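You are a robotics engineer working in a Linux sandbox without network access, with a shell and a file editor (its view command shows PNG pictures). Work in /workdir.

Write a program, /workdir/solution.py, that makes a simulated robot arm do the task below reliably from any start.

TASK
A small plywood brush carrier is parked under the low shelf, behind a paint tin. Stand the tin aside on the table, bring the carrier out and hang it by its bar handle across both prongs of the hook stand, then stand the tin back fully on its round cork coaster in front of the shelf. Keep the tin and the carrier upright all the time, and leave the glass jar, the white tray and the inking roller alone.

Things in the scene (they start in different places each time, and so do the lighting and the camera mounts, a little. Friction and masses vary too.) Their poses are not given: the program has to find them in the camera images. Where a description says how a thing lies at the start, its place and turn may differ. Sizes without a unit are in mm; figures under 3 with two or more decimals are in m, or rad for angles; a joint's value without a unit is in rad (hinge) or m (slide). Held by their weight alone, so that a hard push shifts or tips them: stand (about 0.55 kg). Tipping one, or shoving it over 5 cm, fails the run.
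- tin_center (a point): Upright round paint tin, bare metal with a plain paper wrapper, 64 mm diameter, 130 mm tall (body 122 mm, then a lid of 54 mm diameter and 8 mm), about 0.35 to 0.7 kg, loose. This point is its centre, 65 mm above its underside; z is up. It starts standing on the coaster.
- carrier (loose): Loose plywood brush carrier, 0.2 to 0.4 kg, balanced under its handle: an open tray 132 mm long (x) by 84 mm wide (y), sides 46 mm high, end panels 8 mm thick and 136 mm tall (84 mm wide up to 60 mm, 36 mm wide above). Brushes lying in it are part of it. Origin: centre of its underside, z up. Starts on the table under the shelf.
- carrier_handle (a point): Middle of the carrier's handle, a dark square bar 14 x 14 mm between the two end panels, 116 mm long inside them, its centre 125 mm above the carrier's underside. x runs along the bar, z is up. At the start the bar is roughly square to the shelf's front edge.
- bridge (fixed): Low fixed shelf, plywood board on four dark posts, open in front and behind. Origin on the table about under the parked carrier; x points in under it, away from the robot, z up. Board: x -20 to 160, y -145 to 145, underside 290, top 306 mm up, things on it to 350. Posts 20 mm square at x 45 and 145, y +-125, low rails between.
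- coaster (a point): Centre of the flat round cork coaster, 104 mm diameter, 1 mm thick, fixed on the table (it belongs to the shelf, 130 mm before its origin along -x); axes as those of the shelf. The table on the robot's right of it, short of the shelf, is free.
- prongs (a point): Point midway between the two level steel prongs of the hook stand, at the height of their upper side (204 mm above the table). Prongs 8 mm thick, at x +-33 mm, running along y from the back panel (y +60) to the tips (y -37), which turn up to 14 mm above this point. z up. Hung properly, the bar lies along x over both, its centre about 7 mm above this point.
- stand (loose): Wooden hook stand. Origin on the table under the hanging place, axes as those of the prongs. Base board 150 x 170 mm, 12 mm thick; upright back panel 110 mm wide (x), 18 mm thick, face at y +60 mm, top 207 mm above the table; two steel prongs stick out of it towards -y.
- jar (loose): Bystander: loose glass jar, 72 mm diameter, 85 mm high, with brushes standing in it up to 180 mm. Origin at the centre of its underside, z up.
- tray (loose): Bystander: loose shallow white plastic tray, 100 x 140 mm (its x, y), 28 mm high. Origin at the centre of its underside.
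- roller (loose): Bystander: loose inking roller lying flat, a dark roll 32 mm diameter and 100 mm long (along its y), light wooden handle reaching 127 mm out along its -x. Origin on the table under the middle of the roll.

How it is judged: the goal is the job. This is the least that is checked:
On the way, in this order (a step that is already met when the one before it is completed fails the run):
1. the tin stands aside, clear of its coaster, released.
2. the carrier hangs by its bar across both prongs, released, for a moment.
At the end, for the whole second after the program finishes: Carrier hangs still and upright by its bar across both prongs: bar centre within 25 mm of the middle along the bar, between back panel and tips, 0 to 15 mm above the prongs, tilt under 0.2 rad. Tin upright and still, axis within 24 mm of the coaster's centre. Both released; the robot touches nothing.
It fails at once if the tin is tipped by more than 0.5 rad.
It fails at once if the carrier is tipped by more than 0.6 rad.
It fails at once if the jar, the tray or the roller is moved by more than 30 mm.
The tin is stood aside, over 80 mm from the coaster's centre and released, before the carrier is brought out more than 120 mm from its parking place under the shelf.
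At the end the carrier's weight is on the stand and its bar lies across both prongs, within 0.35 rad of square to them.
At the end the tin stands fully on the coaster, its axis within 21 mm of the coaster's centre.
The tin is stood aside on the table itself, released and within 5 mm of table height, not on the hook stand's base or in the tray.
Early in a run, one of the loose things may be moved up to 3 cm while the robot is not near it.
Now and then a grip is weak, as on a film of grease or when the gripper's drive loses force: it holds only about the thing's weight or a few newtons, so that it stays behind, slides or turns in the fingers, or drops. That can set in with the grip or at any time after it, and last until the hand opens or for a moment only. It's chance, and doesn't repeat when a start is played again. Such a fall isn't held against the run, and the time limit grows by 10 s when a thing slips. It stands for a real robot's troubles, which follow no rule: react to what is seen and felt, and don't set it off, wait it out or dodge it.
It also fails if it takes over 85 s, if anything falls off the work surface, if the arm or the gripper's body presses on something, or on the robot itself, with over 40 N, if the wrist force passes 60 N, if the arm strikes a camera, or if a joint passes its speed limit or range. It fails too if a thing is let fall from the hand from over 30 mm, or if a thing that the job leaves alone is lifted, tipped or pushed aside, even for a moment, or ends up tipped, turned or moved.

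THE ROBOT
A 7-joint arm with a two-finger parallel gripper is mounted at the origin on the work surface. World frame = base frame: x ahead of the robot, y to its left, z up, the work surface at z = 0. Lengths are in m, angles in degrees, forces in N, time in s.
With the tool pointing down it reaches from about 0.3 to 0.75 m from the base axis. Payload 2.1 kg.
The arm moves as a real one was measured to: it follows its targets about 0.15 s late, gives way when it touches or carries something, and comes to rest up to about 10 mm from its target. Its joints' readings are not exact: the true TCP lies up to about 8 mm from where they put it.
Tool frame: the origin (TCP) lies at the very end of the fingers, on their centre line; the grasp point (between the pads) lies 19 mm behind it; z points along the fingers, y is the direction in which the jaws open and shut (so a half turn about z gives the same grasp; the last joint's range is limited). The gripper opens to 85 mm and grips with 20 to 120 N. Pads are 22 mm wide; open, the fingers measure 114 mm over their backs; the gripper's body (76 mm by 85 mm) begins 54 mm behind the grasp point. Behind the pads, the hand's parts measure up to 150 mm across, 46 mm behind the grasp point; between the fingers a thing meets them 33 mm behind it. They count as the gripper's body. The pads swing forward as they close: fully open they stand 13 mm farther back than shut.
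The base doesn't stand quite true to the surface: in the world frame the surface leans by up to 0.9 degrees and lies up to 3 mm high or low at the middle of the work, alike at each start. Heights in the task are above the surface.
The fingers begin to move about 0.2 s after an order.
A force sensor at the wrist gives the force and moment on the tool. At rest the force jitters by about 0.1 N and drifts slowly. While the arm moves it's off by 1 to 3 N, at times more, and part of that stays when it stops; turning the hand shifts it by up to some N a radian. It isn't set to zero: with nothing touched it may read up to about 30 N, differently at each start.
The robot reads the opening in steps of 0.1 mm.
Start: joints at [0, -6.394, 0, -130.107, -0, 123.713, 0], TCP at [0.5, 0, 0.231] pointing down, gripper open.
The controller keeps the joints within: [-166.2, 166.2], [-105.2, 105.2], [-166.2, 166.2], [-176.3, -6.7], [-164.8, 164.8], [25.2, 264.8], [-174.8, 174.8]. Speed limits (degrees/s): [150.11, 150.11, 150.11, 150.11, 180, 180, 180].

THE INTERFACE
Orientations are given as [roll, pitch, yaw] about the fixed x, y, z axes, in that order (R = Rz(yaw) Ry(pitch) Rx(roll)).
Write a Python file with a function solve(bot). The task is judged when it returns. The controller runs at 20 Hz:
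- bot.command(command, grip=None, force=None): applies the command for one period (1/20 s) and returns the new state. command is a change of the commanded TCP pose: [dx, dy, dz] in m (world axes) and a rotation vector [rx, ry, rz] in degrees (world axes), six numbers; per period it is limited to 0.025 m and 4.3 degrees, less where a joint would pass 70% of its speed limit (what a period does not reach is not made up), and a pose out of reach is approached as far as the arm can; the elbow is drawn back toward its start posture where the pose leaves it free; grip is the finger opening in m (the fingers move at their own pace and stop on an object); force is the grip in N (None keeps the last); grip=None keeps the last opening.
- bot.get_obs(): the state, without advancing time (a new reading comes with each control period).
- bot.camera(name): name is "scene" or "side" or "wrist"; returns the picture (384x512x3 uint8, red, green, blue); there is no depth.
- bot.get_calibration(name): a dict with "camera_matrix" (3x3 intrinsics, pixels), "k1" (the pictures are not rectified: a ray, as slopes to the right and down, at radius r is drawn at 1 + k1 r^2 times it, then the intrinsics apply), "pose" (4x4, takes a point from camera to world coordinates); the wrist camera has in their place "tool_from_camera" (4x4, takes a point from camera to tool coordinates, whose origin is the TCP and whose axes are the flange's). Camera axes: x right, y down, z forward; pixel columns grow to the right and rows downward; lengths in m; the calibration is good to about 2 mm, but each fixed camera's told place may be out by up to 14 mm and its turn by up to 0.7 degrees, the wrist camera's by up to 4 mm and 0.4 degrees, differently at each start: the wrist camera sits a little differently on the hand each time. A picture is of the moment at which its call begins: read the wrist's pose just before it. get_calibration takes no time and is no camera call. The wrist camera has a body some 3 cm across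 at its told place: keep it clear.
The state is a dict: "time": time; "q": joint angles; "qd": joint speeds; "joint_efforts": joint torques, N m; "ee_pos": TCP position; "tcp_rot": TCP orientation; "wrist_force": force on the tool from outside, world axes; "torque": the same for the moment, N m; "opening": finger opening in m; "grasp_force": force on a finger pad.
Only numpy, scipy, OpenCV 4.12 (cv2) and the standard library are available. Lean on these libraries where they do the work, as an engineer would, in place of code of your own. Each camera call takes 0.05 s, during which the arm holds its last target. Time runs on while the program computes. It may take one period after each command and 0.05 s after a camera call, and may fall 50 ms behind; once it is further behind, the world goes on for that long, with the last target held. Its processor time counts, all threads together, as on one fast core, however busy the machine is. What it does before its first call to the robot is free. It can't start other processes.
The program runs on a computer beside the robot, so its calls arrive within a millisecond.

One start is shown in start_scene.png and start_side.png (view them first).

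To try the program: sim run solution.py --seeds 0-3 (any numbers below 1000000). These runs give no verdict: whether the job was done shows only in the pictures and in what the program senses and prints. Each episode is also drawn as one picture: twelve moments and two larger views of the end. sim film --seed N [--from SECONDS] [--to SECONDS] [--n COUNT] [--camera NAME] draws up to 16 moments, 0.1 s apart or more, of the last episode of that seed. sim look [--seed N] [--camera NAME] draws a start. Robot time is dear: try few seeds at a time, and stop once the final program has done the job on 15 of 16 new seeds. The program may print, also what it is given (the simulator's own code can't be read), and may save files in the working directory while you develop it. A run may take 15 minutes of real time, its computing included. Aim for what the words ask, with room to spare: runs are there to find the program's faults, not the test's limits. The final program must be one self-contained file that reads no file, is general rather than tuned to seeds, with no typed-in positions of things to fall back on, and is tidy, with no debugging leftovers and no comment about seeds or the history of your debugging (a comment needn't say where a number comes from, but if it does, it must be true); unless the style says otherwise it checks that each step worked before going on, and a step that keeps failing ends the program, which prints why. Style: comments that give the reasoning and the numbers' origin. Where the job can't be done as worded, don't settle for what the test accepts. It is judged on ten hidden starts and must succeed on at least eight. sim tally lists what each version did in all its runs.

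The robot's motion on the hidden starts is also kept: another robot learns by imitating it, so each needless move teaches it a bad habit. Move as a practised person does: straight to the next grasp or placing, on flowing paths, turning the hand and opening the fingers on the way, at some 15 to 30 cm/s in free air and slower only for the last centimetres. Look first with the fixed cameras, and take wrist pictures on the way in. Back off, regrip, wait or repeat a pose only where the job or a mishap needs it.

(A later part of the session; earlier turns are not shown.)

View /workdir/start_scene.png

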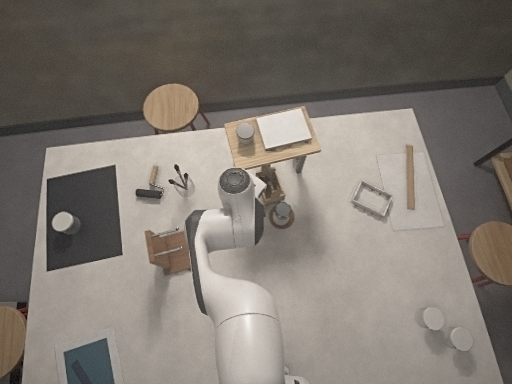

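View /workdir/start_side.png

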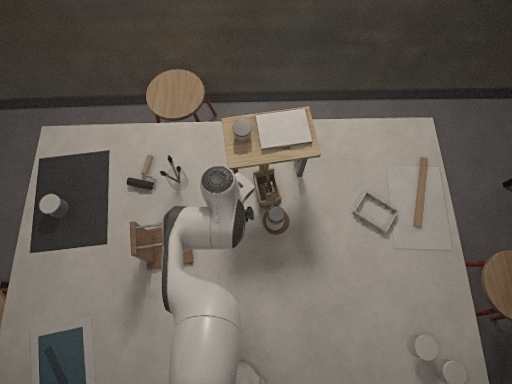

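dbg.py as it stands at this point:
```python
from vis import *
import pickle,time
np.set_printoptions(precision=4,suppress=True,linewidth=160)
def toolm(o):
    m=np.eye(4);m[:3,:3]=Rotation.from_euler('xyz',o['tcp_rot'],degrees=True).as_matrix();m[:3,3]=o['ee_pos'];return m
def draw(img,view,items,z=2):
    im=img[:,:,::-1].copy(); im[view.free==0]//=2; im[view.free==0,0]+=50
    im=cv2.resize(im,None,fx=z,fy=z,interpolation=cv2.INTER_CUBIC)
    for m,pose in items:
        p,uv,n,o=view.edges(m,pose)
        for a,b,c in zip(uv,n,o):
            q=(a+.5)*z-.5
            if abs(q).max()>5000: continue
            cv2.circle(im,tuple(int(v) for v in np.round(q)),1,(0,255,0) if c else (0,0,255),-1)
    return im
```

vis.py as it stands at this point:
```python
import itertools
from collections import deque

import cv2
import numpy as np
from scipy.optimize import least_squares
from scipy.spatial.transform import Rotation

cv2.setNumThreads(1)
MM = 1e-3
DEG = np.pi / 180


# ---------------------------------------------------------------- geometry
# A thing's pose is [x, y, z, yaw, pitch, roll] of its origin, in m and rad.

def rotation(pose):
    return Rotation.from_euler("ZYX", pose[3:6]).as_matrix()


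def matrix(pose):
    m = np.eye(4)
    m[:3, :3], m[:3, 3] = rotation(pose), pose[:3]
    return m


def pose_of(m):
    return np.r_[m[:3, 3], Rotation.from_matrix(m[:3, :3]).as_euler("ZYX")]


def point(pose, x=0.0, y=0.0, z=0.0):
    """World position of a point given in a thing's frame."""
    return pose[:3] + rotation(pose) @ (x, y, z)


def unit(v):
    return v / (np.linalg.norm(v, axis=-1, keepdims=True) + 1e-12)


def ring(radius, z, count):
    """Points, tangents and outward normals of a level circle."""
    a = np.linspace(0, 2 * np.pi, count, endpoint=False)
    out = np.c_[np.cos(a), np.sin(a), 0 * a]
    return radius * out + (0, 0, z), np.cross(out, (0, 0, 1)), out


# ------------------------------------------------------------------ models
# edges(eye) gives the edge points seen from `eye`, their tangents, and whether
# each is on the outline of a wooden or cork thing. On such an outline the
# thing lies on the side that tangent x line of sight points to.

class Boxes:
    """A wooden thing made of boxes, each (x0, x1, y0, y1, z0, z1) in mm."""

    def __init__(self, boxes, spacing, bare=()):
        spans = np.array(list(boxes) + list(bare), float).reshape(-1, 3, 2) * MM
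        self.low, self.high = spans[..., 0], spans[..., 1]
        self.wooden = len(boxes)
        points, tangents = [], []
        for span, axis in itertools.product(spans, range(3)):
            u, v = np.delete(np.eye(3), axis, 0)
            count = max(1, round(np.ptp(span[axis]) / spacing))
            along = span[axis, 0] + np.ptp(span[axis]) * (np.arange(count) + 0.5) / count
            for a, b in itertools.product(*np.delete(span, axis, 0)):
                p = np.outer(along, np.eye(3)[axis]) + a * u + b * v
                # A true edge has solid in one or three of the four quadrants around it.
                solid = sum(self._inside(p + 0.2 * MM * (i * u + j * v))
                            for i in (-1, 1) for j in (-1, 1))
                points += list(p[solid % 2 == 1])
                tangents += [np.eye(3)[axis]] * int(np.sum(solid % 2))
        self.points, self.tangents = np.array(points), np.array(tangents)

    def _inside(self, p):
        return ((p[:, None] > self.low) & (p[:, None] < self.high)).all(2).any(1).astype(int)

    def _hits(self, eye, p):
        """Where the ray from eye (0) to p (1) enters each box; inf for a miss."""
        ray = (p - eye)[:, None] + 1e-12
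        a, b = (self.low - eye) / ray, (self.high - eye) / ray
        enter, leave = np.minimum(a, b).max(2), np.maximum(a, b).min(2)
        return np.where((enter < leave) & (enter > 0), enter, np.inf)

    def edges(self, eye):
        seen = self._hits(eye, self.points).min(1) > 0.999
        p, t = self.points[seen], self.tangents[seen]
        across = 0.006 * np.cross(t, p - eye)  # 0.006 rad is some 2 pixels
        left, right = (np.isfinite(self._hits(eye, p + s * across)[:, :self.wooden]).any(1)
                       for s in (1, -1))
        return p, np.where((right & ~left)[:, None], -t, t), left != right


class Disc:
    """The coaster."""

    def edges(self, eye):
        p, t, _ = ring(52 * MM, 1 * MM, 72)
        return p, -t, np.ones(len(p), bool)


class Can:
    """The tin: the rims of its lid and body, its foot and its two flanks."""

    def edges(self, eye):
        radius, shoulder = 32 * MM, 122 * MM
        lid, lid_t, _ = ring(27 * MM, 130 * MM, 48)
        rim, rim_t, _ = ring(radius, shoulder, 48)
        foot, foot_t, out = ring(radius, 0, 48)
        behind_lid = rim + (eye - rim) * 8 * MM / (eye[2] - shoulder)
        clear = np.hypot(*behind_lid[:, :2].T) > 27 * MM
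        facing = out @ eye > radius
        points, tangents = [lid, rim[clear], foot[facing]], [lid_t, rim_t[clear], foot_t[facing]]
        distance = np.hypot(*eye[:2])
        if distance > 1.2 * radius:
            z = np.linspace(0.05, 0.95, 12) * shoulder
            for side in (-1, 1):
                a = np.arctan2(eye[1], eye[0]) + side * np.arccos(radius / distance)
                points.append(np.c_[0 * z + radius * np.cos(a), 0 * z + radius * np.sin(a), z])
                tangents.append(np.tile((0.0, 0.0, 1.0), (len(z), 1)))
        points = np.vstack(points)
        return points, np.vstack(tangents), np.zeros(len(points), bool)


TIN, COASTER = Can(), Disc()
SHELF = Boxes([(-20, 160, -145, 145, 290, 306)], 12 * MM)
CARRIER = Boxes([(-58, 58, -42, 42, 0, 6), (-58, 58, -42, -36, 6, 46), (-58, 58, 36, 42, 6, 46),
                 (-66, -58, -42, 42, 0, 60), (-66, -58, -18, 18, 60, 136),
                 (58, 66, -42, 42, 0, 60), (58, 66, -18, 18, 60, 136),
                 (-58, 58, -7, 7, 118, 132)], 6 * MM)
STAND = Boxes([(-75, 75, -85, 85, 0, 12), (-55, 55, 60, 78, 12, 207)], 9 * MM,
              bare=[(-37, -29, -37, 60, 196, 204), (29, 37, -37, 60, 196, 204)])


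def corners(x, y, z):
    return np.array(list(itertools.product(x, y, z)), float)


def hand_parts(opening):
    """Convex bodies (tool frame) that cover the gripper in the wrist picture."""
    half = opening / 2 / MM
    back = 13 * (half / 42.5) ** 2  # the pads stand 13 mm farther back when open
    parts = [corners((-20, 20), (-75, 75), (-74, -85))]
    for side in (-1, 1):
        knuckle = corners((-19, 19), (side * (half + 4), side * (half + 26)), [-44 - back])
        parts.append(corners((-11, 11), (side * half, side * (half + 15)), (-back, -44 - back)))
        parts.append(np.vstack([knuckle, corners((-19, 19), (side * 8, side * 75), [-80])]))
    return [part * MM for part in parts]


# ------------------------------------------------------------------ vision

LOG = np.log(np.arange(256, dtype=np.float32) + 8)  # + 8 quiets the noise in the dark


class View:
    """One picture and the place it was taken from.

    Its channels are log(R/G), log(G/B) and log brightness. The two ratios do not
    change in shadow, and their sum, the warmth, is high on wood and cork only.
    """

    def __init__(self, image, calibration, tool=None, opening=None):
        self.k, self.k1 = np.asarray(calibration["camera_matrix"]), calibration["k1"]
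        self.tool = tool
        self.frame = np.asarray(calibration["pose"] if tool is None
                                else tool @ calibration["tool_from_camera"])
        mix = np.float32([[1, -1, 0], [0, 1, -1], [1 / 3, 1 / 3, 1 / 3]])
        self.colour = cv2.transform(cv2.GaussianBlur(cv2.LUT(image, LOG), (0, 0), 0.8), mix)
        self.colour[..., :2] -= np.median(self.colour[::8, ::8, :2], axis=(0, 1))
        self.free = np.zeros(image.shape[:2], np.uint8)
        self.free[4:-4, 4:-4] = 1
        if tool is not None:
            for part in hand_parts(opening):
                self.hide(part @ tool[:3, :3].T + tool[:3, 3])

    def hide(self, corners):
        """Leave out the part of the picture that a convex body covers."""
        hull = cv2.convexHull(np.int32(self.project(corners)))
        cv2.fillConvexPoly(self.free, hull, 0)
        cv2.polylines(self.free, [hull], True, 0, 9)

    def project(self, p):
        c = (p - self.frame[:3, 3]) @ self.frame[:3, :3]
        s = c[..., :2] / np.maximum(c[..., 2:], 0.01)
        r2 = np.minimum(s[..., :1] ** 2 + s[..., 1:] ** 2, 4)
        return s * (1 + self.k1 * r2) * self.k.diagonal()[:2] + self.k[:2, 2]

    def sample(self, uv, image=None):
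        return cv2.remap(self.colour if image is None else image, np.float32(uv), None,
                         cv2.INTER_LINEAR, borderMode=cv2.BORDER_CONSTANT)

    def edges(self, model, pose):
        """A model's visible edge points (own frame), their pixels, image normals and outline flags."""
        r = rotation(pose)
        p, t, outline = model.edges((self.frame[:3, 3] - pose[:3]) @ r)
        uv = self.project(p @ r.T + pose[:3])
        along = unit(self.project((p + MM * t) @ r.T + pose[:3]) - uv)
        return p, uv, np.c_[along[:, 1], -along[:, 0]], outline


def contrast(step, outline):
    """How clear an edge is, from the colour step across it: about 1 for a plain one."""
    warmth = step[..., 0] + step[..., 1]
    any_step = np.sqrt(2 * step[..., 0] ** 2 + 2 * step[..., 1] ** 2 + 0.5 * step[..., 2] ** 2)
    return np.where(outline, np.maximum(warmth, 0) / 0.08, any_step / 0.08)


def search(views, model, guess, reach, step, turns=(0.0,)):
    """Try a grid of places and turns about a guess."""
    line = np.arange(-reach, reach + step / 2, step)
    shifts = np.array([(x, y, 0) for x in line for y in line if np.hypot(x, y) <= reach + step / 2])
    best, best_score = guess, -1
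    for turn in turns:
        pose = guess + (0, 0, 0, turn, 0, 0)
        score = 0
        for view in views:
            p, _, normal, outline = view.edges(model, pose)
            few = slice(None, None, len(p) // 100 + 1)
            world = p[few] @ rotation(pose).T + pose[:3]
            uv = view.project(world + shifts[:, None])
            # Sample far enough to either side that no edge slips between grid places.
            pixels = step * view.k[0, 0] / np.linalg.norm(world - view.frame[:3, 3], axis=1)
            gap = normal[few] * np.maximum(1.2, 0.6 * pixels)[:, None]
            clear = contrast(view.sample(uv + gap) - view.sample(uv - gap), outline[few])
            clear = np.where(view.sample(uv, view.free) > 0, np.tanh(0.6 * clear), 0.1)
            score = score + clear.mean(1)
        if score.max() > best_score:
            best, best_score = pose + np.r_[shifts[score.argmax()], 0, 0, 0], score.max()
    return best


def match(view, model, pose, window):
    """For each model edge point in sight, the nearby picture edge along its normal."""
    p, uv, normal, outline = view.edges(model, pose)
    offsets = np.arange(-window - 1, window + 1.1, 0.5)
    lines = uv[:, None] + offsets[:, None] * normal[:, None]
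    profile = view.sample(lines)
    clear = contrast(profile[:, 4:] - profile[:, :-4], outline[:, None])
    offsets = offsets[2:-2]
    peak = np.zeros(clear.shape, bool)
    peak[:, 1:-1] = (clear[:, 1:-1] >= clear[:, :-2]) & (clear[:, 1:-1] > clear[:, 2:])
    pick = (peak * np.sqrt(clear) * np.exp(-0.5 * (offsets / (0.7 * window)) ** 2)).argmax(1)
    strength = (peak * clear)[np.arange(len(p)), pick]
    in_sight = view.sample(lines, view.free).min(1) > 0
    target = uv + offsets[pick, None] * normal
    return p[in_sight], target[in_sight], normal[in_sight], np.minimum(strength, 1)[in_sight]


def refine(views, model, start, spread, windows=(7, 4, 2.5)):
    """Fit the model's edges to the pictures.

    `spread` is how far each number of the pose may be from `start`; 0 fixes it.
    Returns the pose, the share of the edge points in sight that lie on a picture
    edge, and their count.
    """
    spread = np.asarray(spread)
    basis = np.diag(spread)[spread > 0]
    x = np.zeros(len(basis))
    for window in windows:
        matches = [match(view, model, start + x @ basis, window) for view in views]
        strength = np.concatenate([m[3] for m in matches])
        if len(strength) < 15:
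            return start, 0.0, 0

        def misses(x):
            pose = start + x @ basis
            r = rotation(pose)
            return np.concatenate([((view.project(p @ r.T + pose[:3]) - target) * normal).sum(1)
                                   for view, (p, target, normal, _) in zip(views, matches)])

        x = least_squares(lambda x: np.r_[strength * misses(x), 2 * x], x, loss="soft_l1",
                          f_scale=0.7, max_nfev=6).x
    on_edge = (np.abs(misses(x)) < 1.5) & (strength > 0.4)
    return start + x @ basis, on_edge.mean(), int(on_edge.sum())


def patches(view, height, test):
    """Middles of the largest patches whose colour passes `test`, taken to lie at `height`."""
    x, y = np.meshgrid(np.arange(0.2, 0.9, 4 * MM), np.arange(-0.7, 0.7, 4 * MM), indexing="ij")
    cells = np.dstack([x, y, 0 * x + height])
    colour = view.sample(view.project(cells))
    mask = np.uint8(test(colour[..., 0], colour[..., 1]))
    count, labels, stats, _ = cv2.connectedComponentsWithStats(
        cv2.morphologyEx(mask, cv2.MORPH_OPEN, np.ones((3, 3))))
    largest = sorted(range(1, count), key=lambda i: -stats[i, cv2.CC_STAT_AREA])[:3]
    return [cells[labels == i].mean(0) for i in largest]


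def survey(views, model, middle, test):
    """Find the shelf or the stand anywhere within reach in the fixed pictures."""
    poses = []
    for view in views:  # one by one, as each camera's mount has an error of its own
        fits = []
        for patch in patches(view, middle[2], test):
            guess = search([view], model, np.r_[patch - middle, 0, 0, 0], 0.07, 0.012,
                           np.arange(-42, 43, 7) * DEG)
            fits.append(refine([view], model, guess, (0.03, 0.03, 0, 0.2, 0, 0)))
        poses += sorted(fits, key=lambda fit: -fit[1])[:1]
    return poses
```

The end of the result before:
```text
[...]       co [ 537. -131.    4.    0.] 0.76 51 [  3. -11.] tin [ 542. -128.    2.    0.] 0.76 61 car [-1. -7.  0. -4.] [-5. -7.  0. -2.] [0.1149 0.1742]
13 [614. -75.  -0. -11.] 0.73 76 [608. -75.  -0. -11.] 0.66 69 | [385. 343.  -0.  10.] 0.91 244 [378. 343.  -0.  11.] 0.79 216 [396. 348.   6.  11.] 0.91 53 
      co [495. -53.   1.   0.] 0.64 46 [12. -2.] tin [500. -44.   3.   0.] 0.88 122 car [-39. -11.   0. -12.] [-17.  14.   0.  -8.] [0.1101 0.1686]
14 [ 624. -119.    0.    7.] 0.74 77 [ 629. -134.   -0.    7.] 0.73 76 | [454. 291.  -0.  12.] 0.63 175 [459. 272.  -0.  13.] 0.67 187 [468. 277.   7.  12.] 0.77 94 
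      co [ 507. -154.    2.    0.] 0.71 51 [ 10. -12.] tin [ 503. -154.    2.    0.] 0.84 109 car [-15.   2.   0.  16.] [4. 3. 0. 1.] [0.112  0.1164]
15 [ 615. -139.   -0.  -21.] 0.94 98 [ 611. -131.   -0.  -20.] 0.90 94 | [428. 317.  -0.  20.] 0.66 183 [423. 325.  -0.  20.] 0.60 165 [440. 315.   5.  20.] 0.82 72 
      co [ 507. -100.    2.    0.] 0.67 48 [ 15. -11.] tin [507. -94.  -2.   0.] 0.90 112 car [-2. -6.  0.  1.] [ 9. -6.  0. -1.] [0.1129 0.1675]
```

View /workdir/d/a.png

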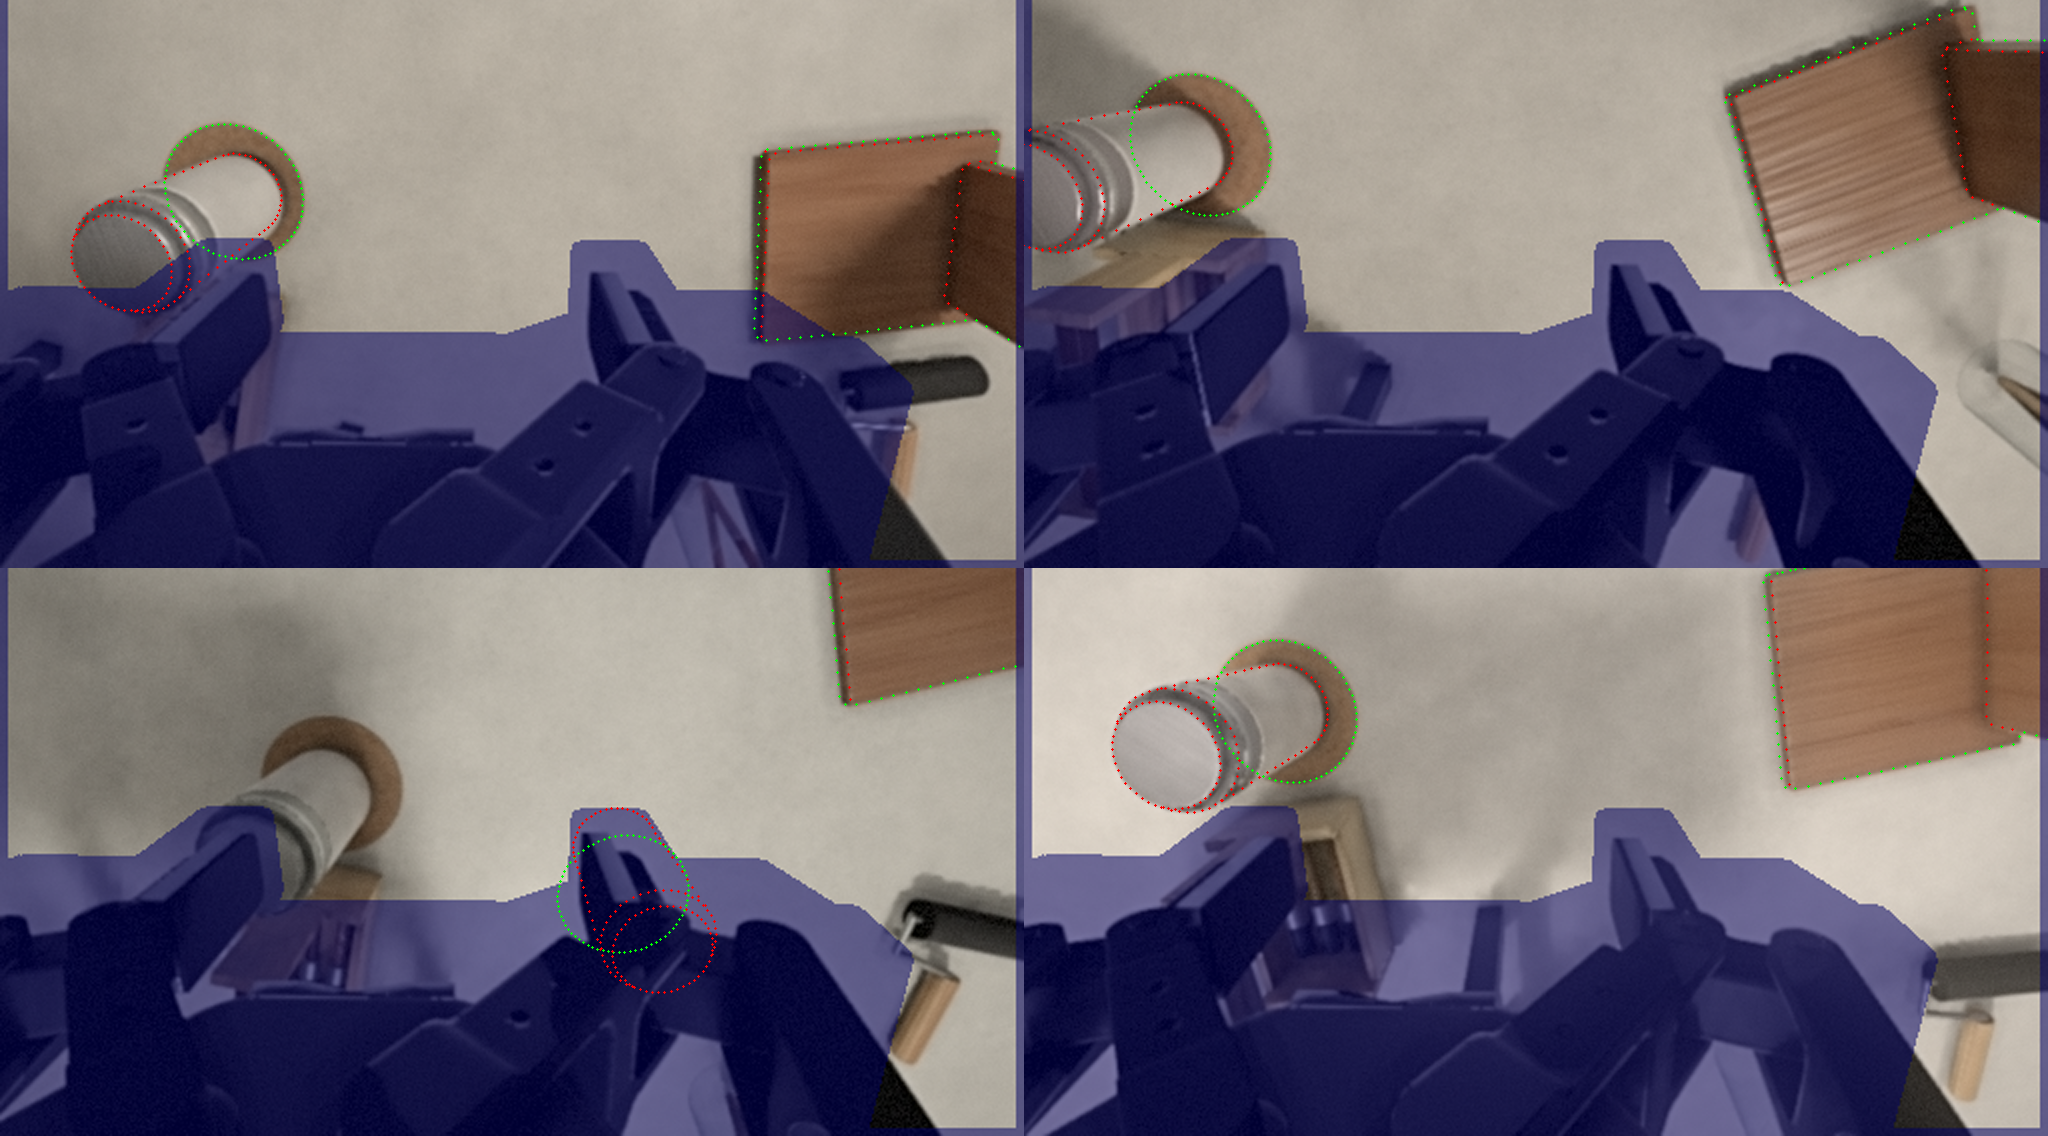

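```bash
cd /workdir; python3 - <<'E'
s=open('vis.py').read()
s=s.replace('''    parts = [corners((-20, 20), (-75, 75), (-74, -85))]''','''    parts = [corners((-12, 12), (-90, 90), (-74, -105))]''')
s=s.replace("corners((-19, 19), (side * (half + 4), side * (half + 26)), [-44 - back])","corners((-12, 12), (side * (half + 4), side * (half + 30)), [-46 - back])")
s=s.replace("corners((-11, 11), (side * half, side * (half + 15)), (-back, -44 - back))","corners((-8, 11), (side * half, side * (half + 12)), (-back, -44 - back))")
s=s.replace("corners((-19, 19), (side * 8, side * 75), [-80])","corners((-19, 19), (side * 12, side * 75), [-85])")
s=s.replace('''    return poses
''','''    best = max(poses, key=lambda fit: fit[1])[0]
    return np.mean([p for p, _, _ in poses if np.linalg.norm(p[:2] - best[:2]) < 0.05], 0)
''')
open('vis.py','w').write(s)
E
cat > mot0.py <<'E'

DT = 0.05
def tool_rotation(hand):
    return Rotation.from_euler("ZYX", (hand[3], -hand[4], np.pi))

class Arm:
    def __init__(self, bot):
        self.bot=bot
        self.obs=bot.get_obs()
        self.sent_pos=np.array(self.obs["ee_pos"]); self.sent_rot=Rotation.from_euler("xyz",self.obs["tcp_rot"],degrees=True)
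        self.lead=np.r_[self.sent_pos,0,0]
        self.w=np.hanning(10)[1:-1]; self.w/=self.w.sum()
        self.trail=deque([self.lead]*8,8)
        self.refs=deque([self.lead]*4,4)
        self.trim=np.zeros(3); self.grip=None; self.force=60; self.trimming=False
    def tool(self):
        m=np.eye(4);m[:3,:3]=Rotation.from_euler('xyz',self.obs['tcp_rot'],degrees=True).as_matrix();m[:3,3]=self.obs['ee_pos'];return m
    def advance(self):
        self.trail.append(self.lead); self.refs.append(self.w@np.array(self.trail))
    def tick(self):
        self.advance(); ref=self.refs[-1]
        if self.trimming: self.trim+=0.12*(self.refs[0][:3]-self.obs['ee_pos'])
        d=ref[:3]+self.trim-self.sent_pos; d*=min(1,.02/(np.linalg.norm(d)+1e-9))
        r=(tool_rotation(ref)*self.sent_rot.inv()).as_rotvec(degrees=True); r*=min(1,3.5/(np.linalg.norm(r)+1e-9))
        self.sent_pos=self.sent_pos+d; self.sent_rot=Rotation.from_rotvec(r,degrees=True)*self.sent_rot
        self.obs=self.bot.command(np.r_[d,r],self.grip,self.force)
        REC['log'].append(dict(self.obs,ref=ref,sent=self.sent_pos,tag=REC['tag']))
    def look(self,name='wrist'):
        self.obs=o=self.bot.get_obs(); tool=self.tool()
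        im=self.bot.camera(name); c=self.bot.get_calibration(name)
        REC['pics'].append(dict(name=name,im=im,c=c,obs=o,tag=REC['tag']))
        self.advance()
        return View(im,c,tool,o['opening']) if name=='wrist' else View(im,c)
    def go(self,goal,speed,watch=None,every=5):
        k=0
        while True:
            g=goal() if callable(goal) else goal
            d=g-self.lead
            n=max(np.linalg.norm(d[:3])/(speed*DT),np.abs(d[3:]).max()/(45*DEG*DT))
            self.lead=self.lead+d/max(n,1); k+=1
            if watch and k%every==0: watch(self.look())
            else: self.tick()
            if n<=1: return
    def wait(self,t):
        for _ in range(round(t/DT)): self.tick()
REC={'log':[],'pics':[],'tag':''}
def tag(t): REC['tag']=t
def hand(p,yaw,tilt,depth):
    h=np.r_[p,yaw,tilt]; h[:3]+=tool_rotation(h).apply((0,0,depth)); return h
def solve(bot):
    import pickle
    try: job(bot)
    finally:
        k=int(abs(bot.get_calibration('scene')['pose'][2][3])*1e6)
        pickle.dump(REC,open('/workdir/d/r%d.pkl'%k,'wb')); print('rec',k)
def job(bot):
    np.set_printoptions(precision=4,suppress=True)
    arm=Arm(bot)
    V=[arm.look('scene'),arm.look('side')]
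    P={}
    sh=survey(V,SHELF,np.array([.06,0,.306]),lambda r,y:(y>.1)&(y>r))
    P['stand']=survey(V,STAND,np.array([0,.04,.1]),lambda r,y:(r>.15)&(y<1.1*r))
    W=arm.look(); g=np.r_[point(sh,-.13),0,0,0]
    co=refine([W],COASTER,search([W],COASTER,g,.05,.004),[.02,.02,.002,0,0,0])[0]
    sh[:3]+=co[:3]-g[:3]; P['tin']=co; P['car']=sh.copy(); yaw=sh[3]
    def w(name,model,turns,sp):
        def f(W):
            r=refine([W],model,search([W],model,P[name],.04,.004,turns),sp)
            print(name,'%.2f'%arm.obs['time'],r)
            if r[1]>.5 and r[2]>40: P[name]=r[0]
        return f
    wt=w('tin',TIN,[0],[.02,.02,.003,0,0,0]); wc=w('car',CARRIER,[-.1,0,.1],[.02,.02,.003,.1,0,0]); ws=w('stand',STAND,[-.05,0,.05],[.02,.02,.003,.1,0,0])
    wt(W); nop=lambda W:None
    T=15*DEG;C=42*DEG;up=lambda z:np.array([0,0,z,0,0])
    def take_tin():
        arm.grip=.085; tag('to tin')
        arm.go(lambda:hand(point(P['tin'],z=.103),yaw,T,-.055),.22,wt)
        arm.go(lambda:hand(point(P['tin'],z=.103),yaw,T,.022),.12,nop)
        tag('settle');arm.wait(.6); arm.trimming=True; arm.wait(.6); arm.trimming=False;wt(arm.look())
        tag('close');arm.grip=0; arm.wait(1.); wt(arm.look())
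    def put_tin(p):
        tag('lift');arm.go(arm.lead+up(.025),.1); arm.wait(.6); arm.look()
        tag('carry');arm.go(hand(p+(0,0,.128),yaw,T,.022),.2,nop)
        tag('lower');arm.go(hand(p+(0,0,.100),yaw,T,.022),.05); arm.wait(.8); arm.look()
        tag('open');arm.grip=.085; arm.wait(.7)
        tag('up');arm.go(hand(p+(0,0,.103),yaw,T,-.055),.2)
        P['tin']=np.r_[p,0,0,0]
    take_tin(); put_tin(point(sh,-.16,-.13))
    tag('to car'); arm.grip=.05
    cg=lambda d:lambda:hand(point(P['car'],z=.125),P['car'][3],C,d)
    arm.go(cg(-.08),.2,wc,4); arm.wait(.5); wc(arm.look())
    arm.go(cg(.013),.1,nop,4)
    tag('settle');arm.wait(.6); arm.trimming=True; arm.wait(.6); arm.trimming=False;wc(arm.look())
    tag('close');arm.grip=0; arm.wait(1.); arm.look()
    tag('lift');arm.go(arm.lead+up(.018),.1); arm.wait(.6); arm.look()
    tag('pull');arm.go(arm.lead+np.r_[-.11*np.cos(yaw),-.11*np.sin(yaw),0,0,0],.2,nop)
    sg=lambda y,z,d=.013:lambda:hand(point(P['stand'],-.004,y,z),P['stand'][3],C,d)
    tag('carry');arm.go(sg(-.125,.243),.22,ws); arm.wait(.5); arm.trimming=True; arm.wait(.6); arm.trimming=False; ws(arm.look())
    tag('in');arm.go(sg(-.005,.243),.12,nop)
    tag('lower');arm.go(sg(-.005,.205),.04); arm.wait(.8); arm.look()
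    tag('open');arm.grip=.04; arm.wait(.7)
    tag('up');arm.go(sg(-.005,.215,-.06),.15,nop)
    take_tin(); put_tin(co[:3]); arm.wait(.6); arm.look()
E
cat vis.py mot0.py > try0.py; sim run try0.py --seeds 5
```

```text
seed 5: ran (32.88 s, 0.38 s of it while the program computed)
  peaks (forces smoothed over 0.04 s; joint_speed as a share of its limit): {'wrist_N': 9.61, 'joint_speed': 0.69}
  printed:
    tin 0.40 (array([ 0.4961, -0.1056,  0.0013,  0.    ,  0.    ,  0.    ]), np.float64(0.7894736842105263), 105)
    tin 0.65 (array([ 0.496 , -0.1055,  0.0018,  0.    ,  0.    ,  0.    ]), np.float64(0.8872180451127819), 118)
    tin 0.90 (array([ 0.4961, -0.1048,  0.0017,  0.    ,  0.    ,  0.    ]), np.float64(0.7952755905511811), 101)
    tin 2.90 (array([ 0.5   , -0.1015,  0.0011,  0.    ,  0.    ,  0.    ]), np.float64(0.6219512195121951), 51)
    tin 3.95 (array([ 0.4999, -0.1032,  0.0028,  0.    ,  0.    ,  0.    ]), np.float64(0.6724137931034483), 39)
    car 8.35 (array([ 0.6329, -0.1313,  0.0005, -0.2158,  0.    ,  0.    ]), np.float64(0.9705882352941176), 33)
    car 8.55 (array([ 0.631 , -0.1329,  0.0009, -0.2215,  0.    ,  0.    ]), np.float64(0.8837209302325582), 76)
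    car 8.75 (array([ 0.6302, -0.1336,  0.0014, -0.2281,  0.    ,  0.    ]), np.float64(0.8842105263157894), 84)
    car 8.95 (array([ 0.63  , -0.1319,  0.0027, -0.2144,  0.    ,  0.    ]), np.float64(0.79375), 127)
    car 9.65 (array([ 0.6281, -0.1308,  0.0054, -0.2165,  0.    ,  0.    ]), np.float64(0.7985865724381626), 226)
    car 11.80 (array([ 0.6271, -0.1299,  0.0049, -0.2137,  0.    ,  0.    ]), np.float64(0.70042194092827), 166)
    stand 14.50 (array([ 0.4103,  0.2842, -0.    ,  0.3061,  0.    ,  0.    ]), 0.0, 0)
    stand 14.75 (array([ 0.4103,  0.2842, -0.    ,  0.3061,  0.    ,  0.    ]), 0.0, 0)
    stand 15.00 (array([ 0.4103,  0.2842, -0.    ,  0.3061,  0.    ,  0.    ]), 0.0, 0)
    stand 15.25 (array([ 0.4343,  0.3242, -0.    ,  0.3561,  0.    ,  0.    ]), 0.0, 0)
    stand 15.50 (array([ 0.4354,  0.3242, -0.0002,  0.3446,  0.    ,  0.    ]), np.float64(1.0), 37)
    stand 16.85 (array([0.4341, 0.3204, 0.0012, 0.3383, 0.    , 0.    ]), np.float64(0.6666666666666666), 90)
    tin 21.40 (array([ 0.4179, -0.2531,  0.0002,  0.    ,  0.    ,  0.    ]), 0.0, 0)
    tin 21.65 (array([ 0.4179, -0.2531,  0.0002,  0.    ,  0.    ,  0.    ]), 0.0, 0)
    tin 21.90 (array([ 0.4179, -0.2531,  0.0002,  0.    ,  0.    ,  0.    ]), 0.0, 0)
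    tin 22.15 (array([ 0.4179, -0.2531,  0.0002,  0.    ,  0.    ,  0.    ]), 0.0, 0)
    tin 22.40 (array([ 0.4499, -0.2131,  0.0002,  0.    ,  0.    ,  0.    ]), 0.0, 0)
    tin 22.65 (array([ 0.4585, -0.2359,  0.0002,  0.    ,  0.    ,  0.    ]), np.float64(0.8695652173913043), 20)
    tin 22.90 (array([ 0.4588, -0.2384,  0.0002,  0.    ,  0.    ,  0.    ]), np.float64(0.7333333333333333), 33)
    tin 23.15 (array([ 0.4604, -0.2411, -0.002 ,  0.    ,  0.    ,  0.    ]), np.float64(0.7378640776699029), 76)
    tin 23.40 (array([ 0.4607, -0.2422, -0.0021,  0.    ,  0.    ,  0.    ]), np.float64(0.7692307692307693), 90)
    tin 23.65 (array([ 0.4611, -0.2424, -0.0025,  0.    ,  0.    ,  0.    ]), np.float64(0.8305084745762712), 98)
    tin 25.60 (array([ 0.4596, -0.24  , -0.0009,  0.    ,  0.    ,  0.    ]), np.float64(0.7125), 57)
    tin 26.65 (array([ 0.4603, -0.2406,  0.0002,  0.    ,  0.    ,  0.    ]), np.float64(0.7543859649122807), 43)
    rec 1194550
seed 5 drawn, picture: /workdir/pics/film_19_5.png
1 run
```

View /workdir/pics/film_19_5.png

```bash
cd /workdir; cat > lg.py <<'E'
from dbg import *
import sys
R=pickle.load(open('d/r%s.pkl'%sys.argv[1],'rb'))
t0,t1,st=(float(x) for x in sys.argv[2:5])
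f0=R['log'][0]['wrist_force']
for o in R['log'][::int(st)]:
    if t0<=o['time']<=t1:
        ref=o['ref'];rr=Rotation.from_euler("ZYX", (ref[3], -ref[4], np.pi))
        e=(Rotation.from_euler('xyz',o['tcp_rot'],degrees=True)*rr.inv()).as_rotvec(degrees=True)
        print('%5.2f %-7s ref %4.0f %4.0f %4.0f err %5.1f %5.1f %5.1f trim %4.1f %4.1f %4.1f rot %4.1f %4.1f %4.1f F %5.1f %5.1f %5.1f o %4.1f g %3.0f'%(o['time'],o['tag'],*ref[:3]*1e3,*(o['ee_pos']-ref[:3])*1e3,*(o['sent']-ref[:3])*1e3,*e,*(o['wrist_force']-f0),o['opening']*1e3,o['grasp_force']))
Q=np.array([o['q'] for o in R['log']]);print(Q.min(0),Q.max(0),np.abs([o['qd'] for o in R['log']]).max(0))
E
python3 lg.py 1194550 0 40 2 | head -230; python3 - <<'E'
from dbg import *
R=pickle.load(open('d/r1194550.pkl','rb'))
ims=[]
for p in R['pics']:
    if p['name']=='wrist':
        v=View(p['im'],p['c'],toolm(p['obs']),p['obs']['opening']); im=p['im'][:,:,::-1].copy()
        cv2.drawContours(im,cv2.findContours(v.free,0,1)[0],-1,(0,255,0))
        cv2.putText(im,'%.2f %s'%(p['obs']['time'],p['tag']),(10,25),0,.7,(0,0,255),2);ims.append(im)
print(len(ims))
ix=[2,3,4,5,6,10,13,15,17,19,20,22,24,28,29,30,31,32,34,35]
cv2.imwrite('d/a.png',np.vstack([np.hstack([ims[i] for i in ix[4*r:4*r+4]]) for r in range(5)]))
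E
```

View /workdir/d/a.png

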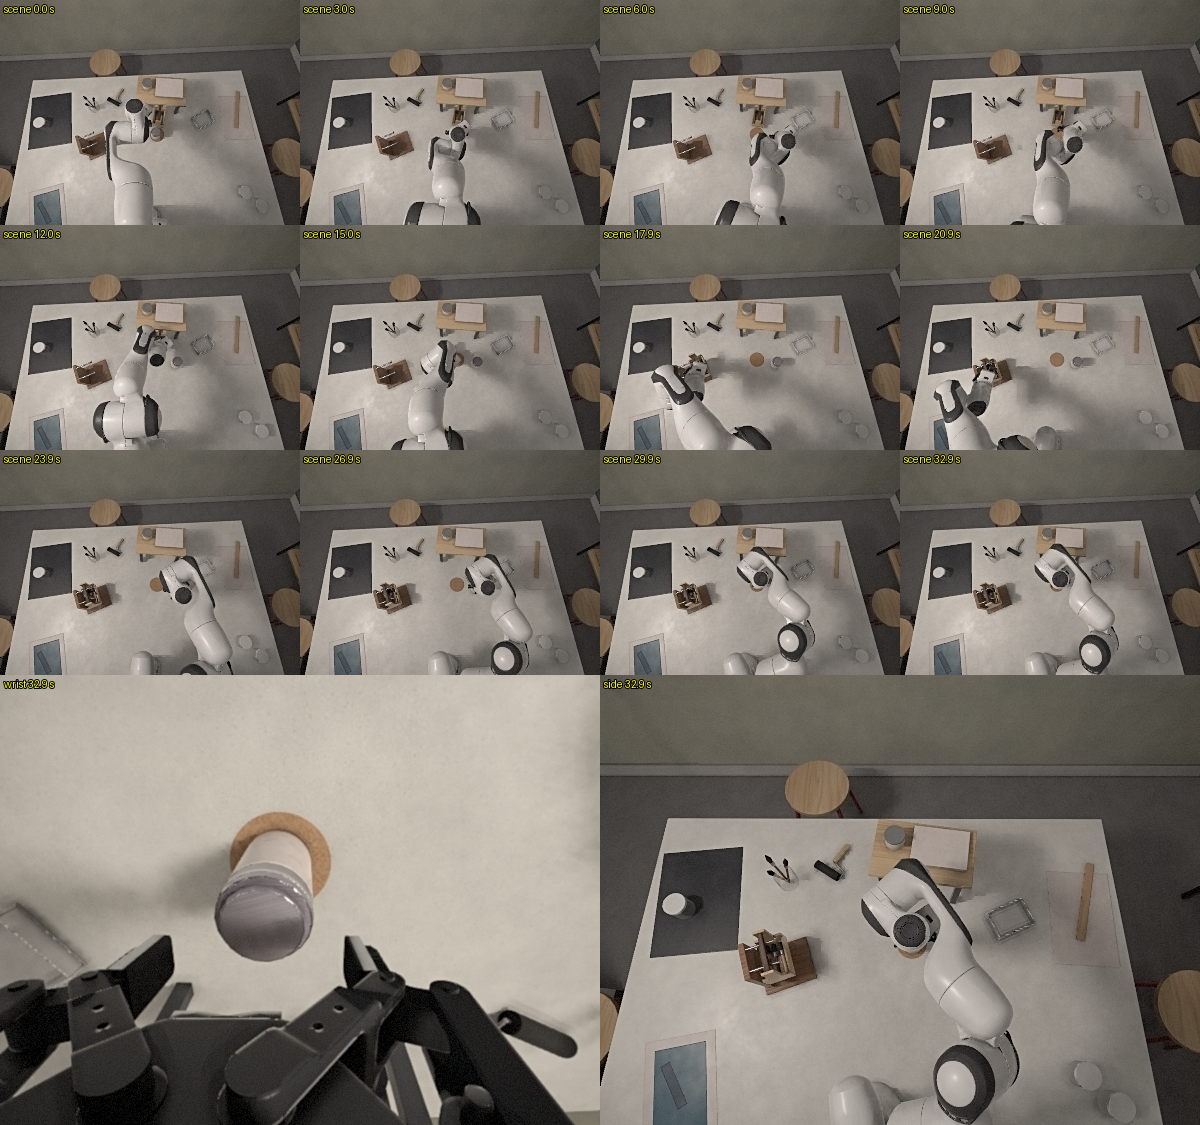

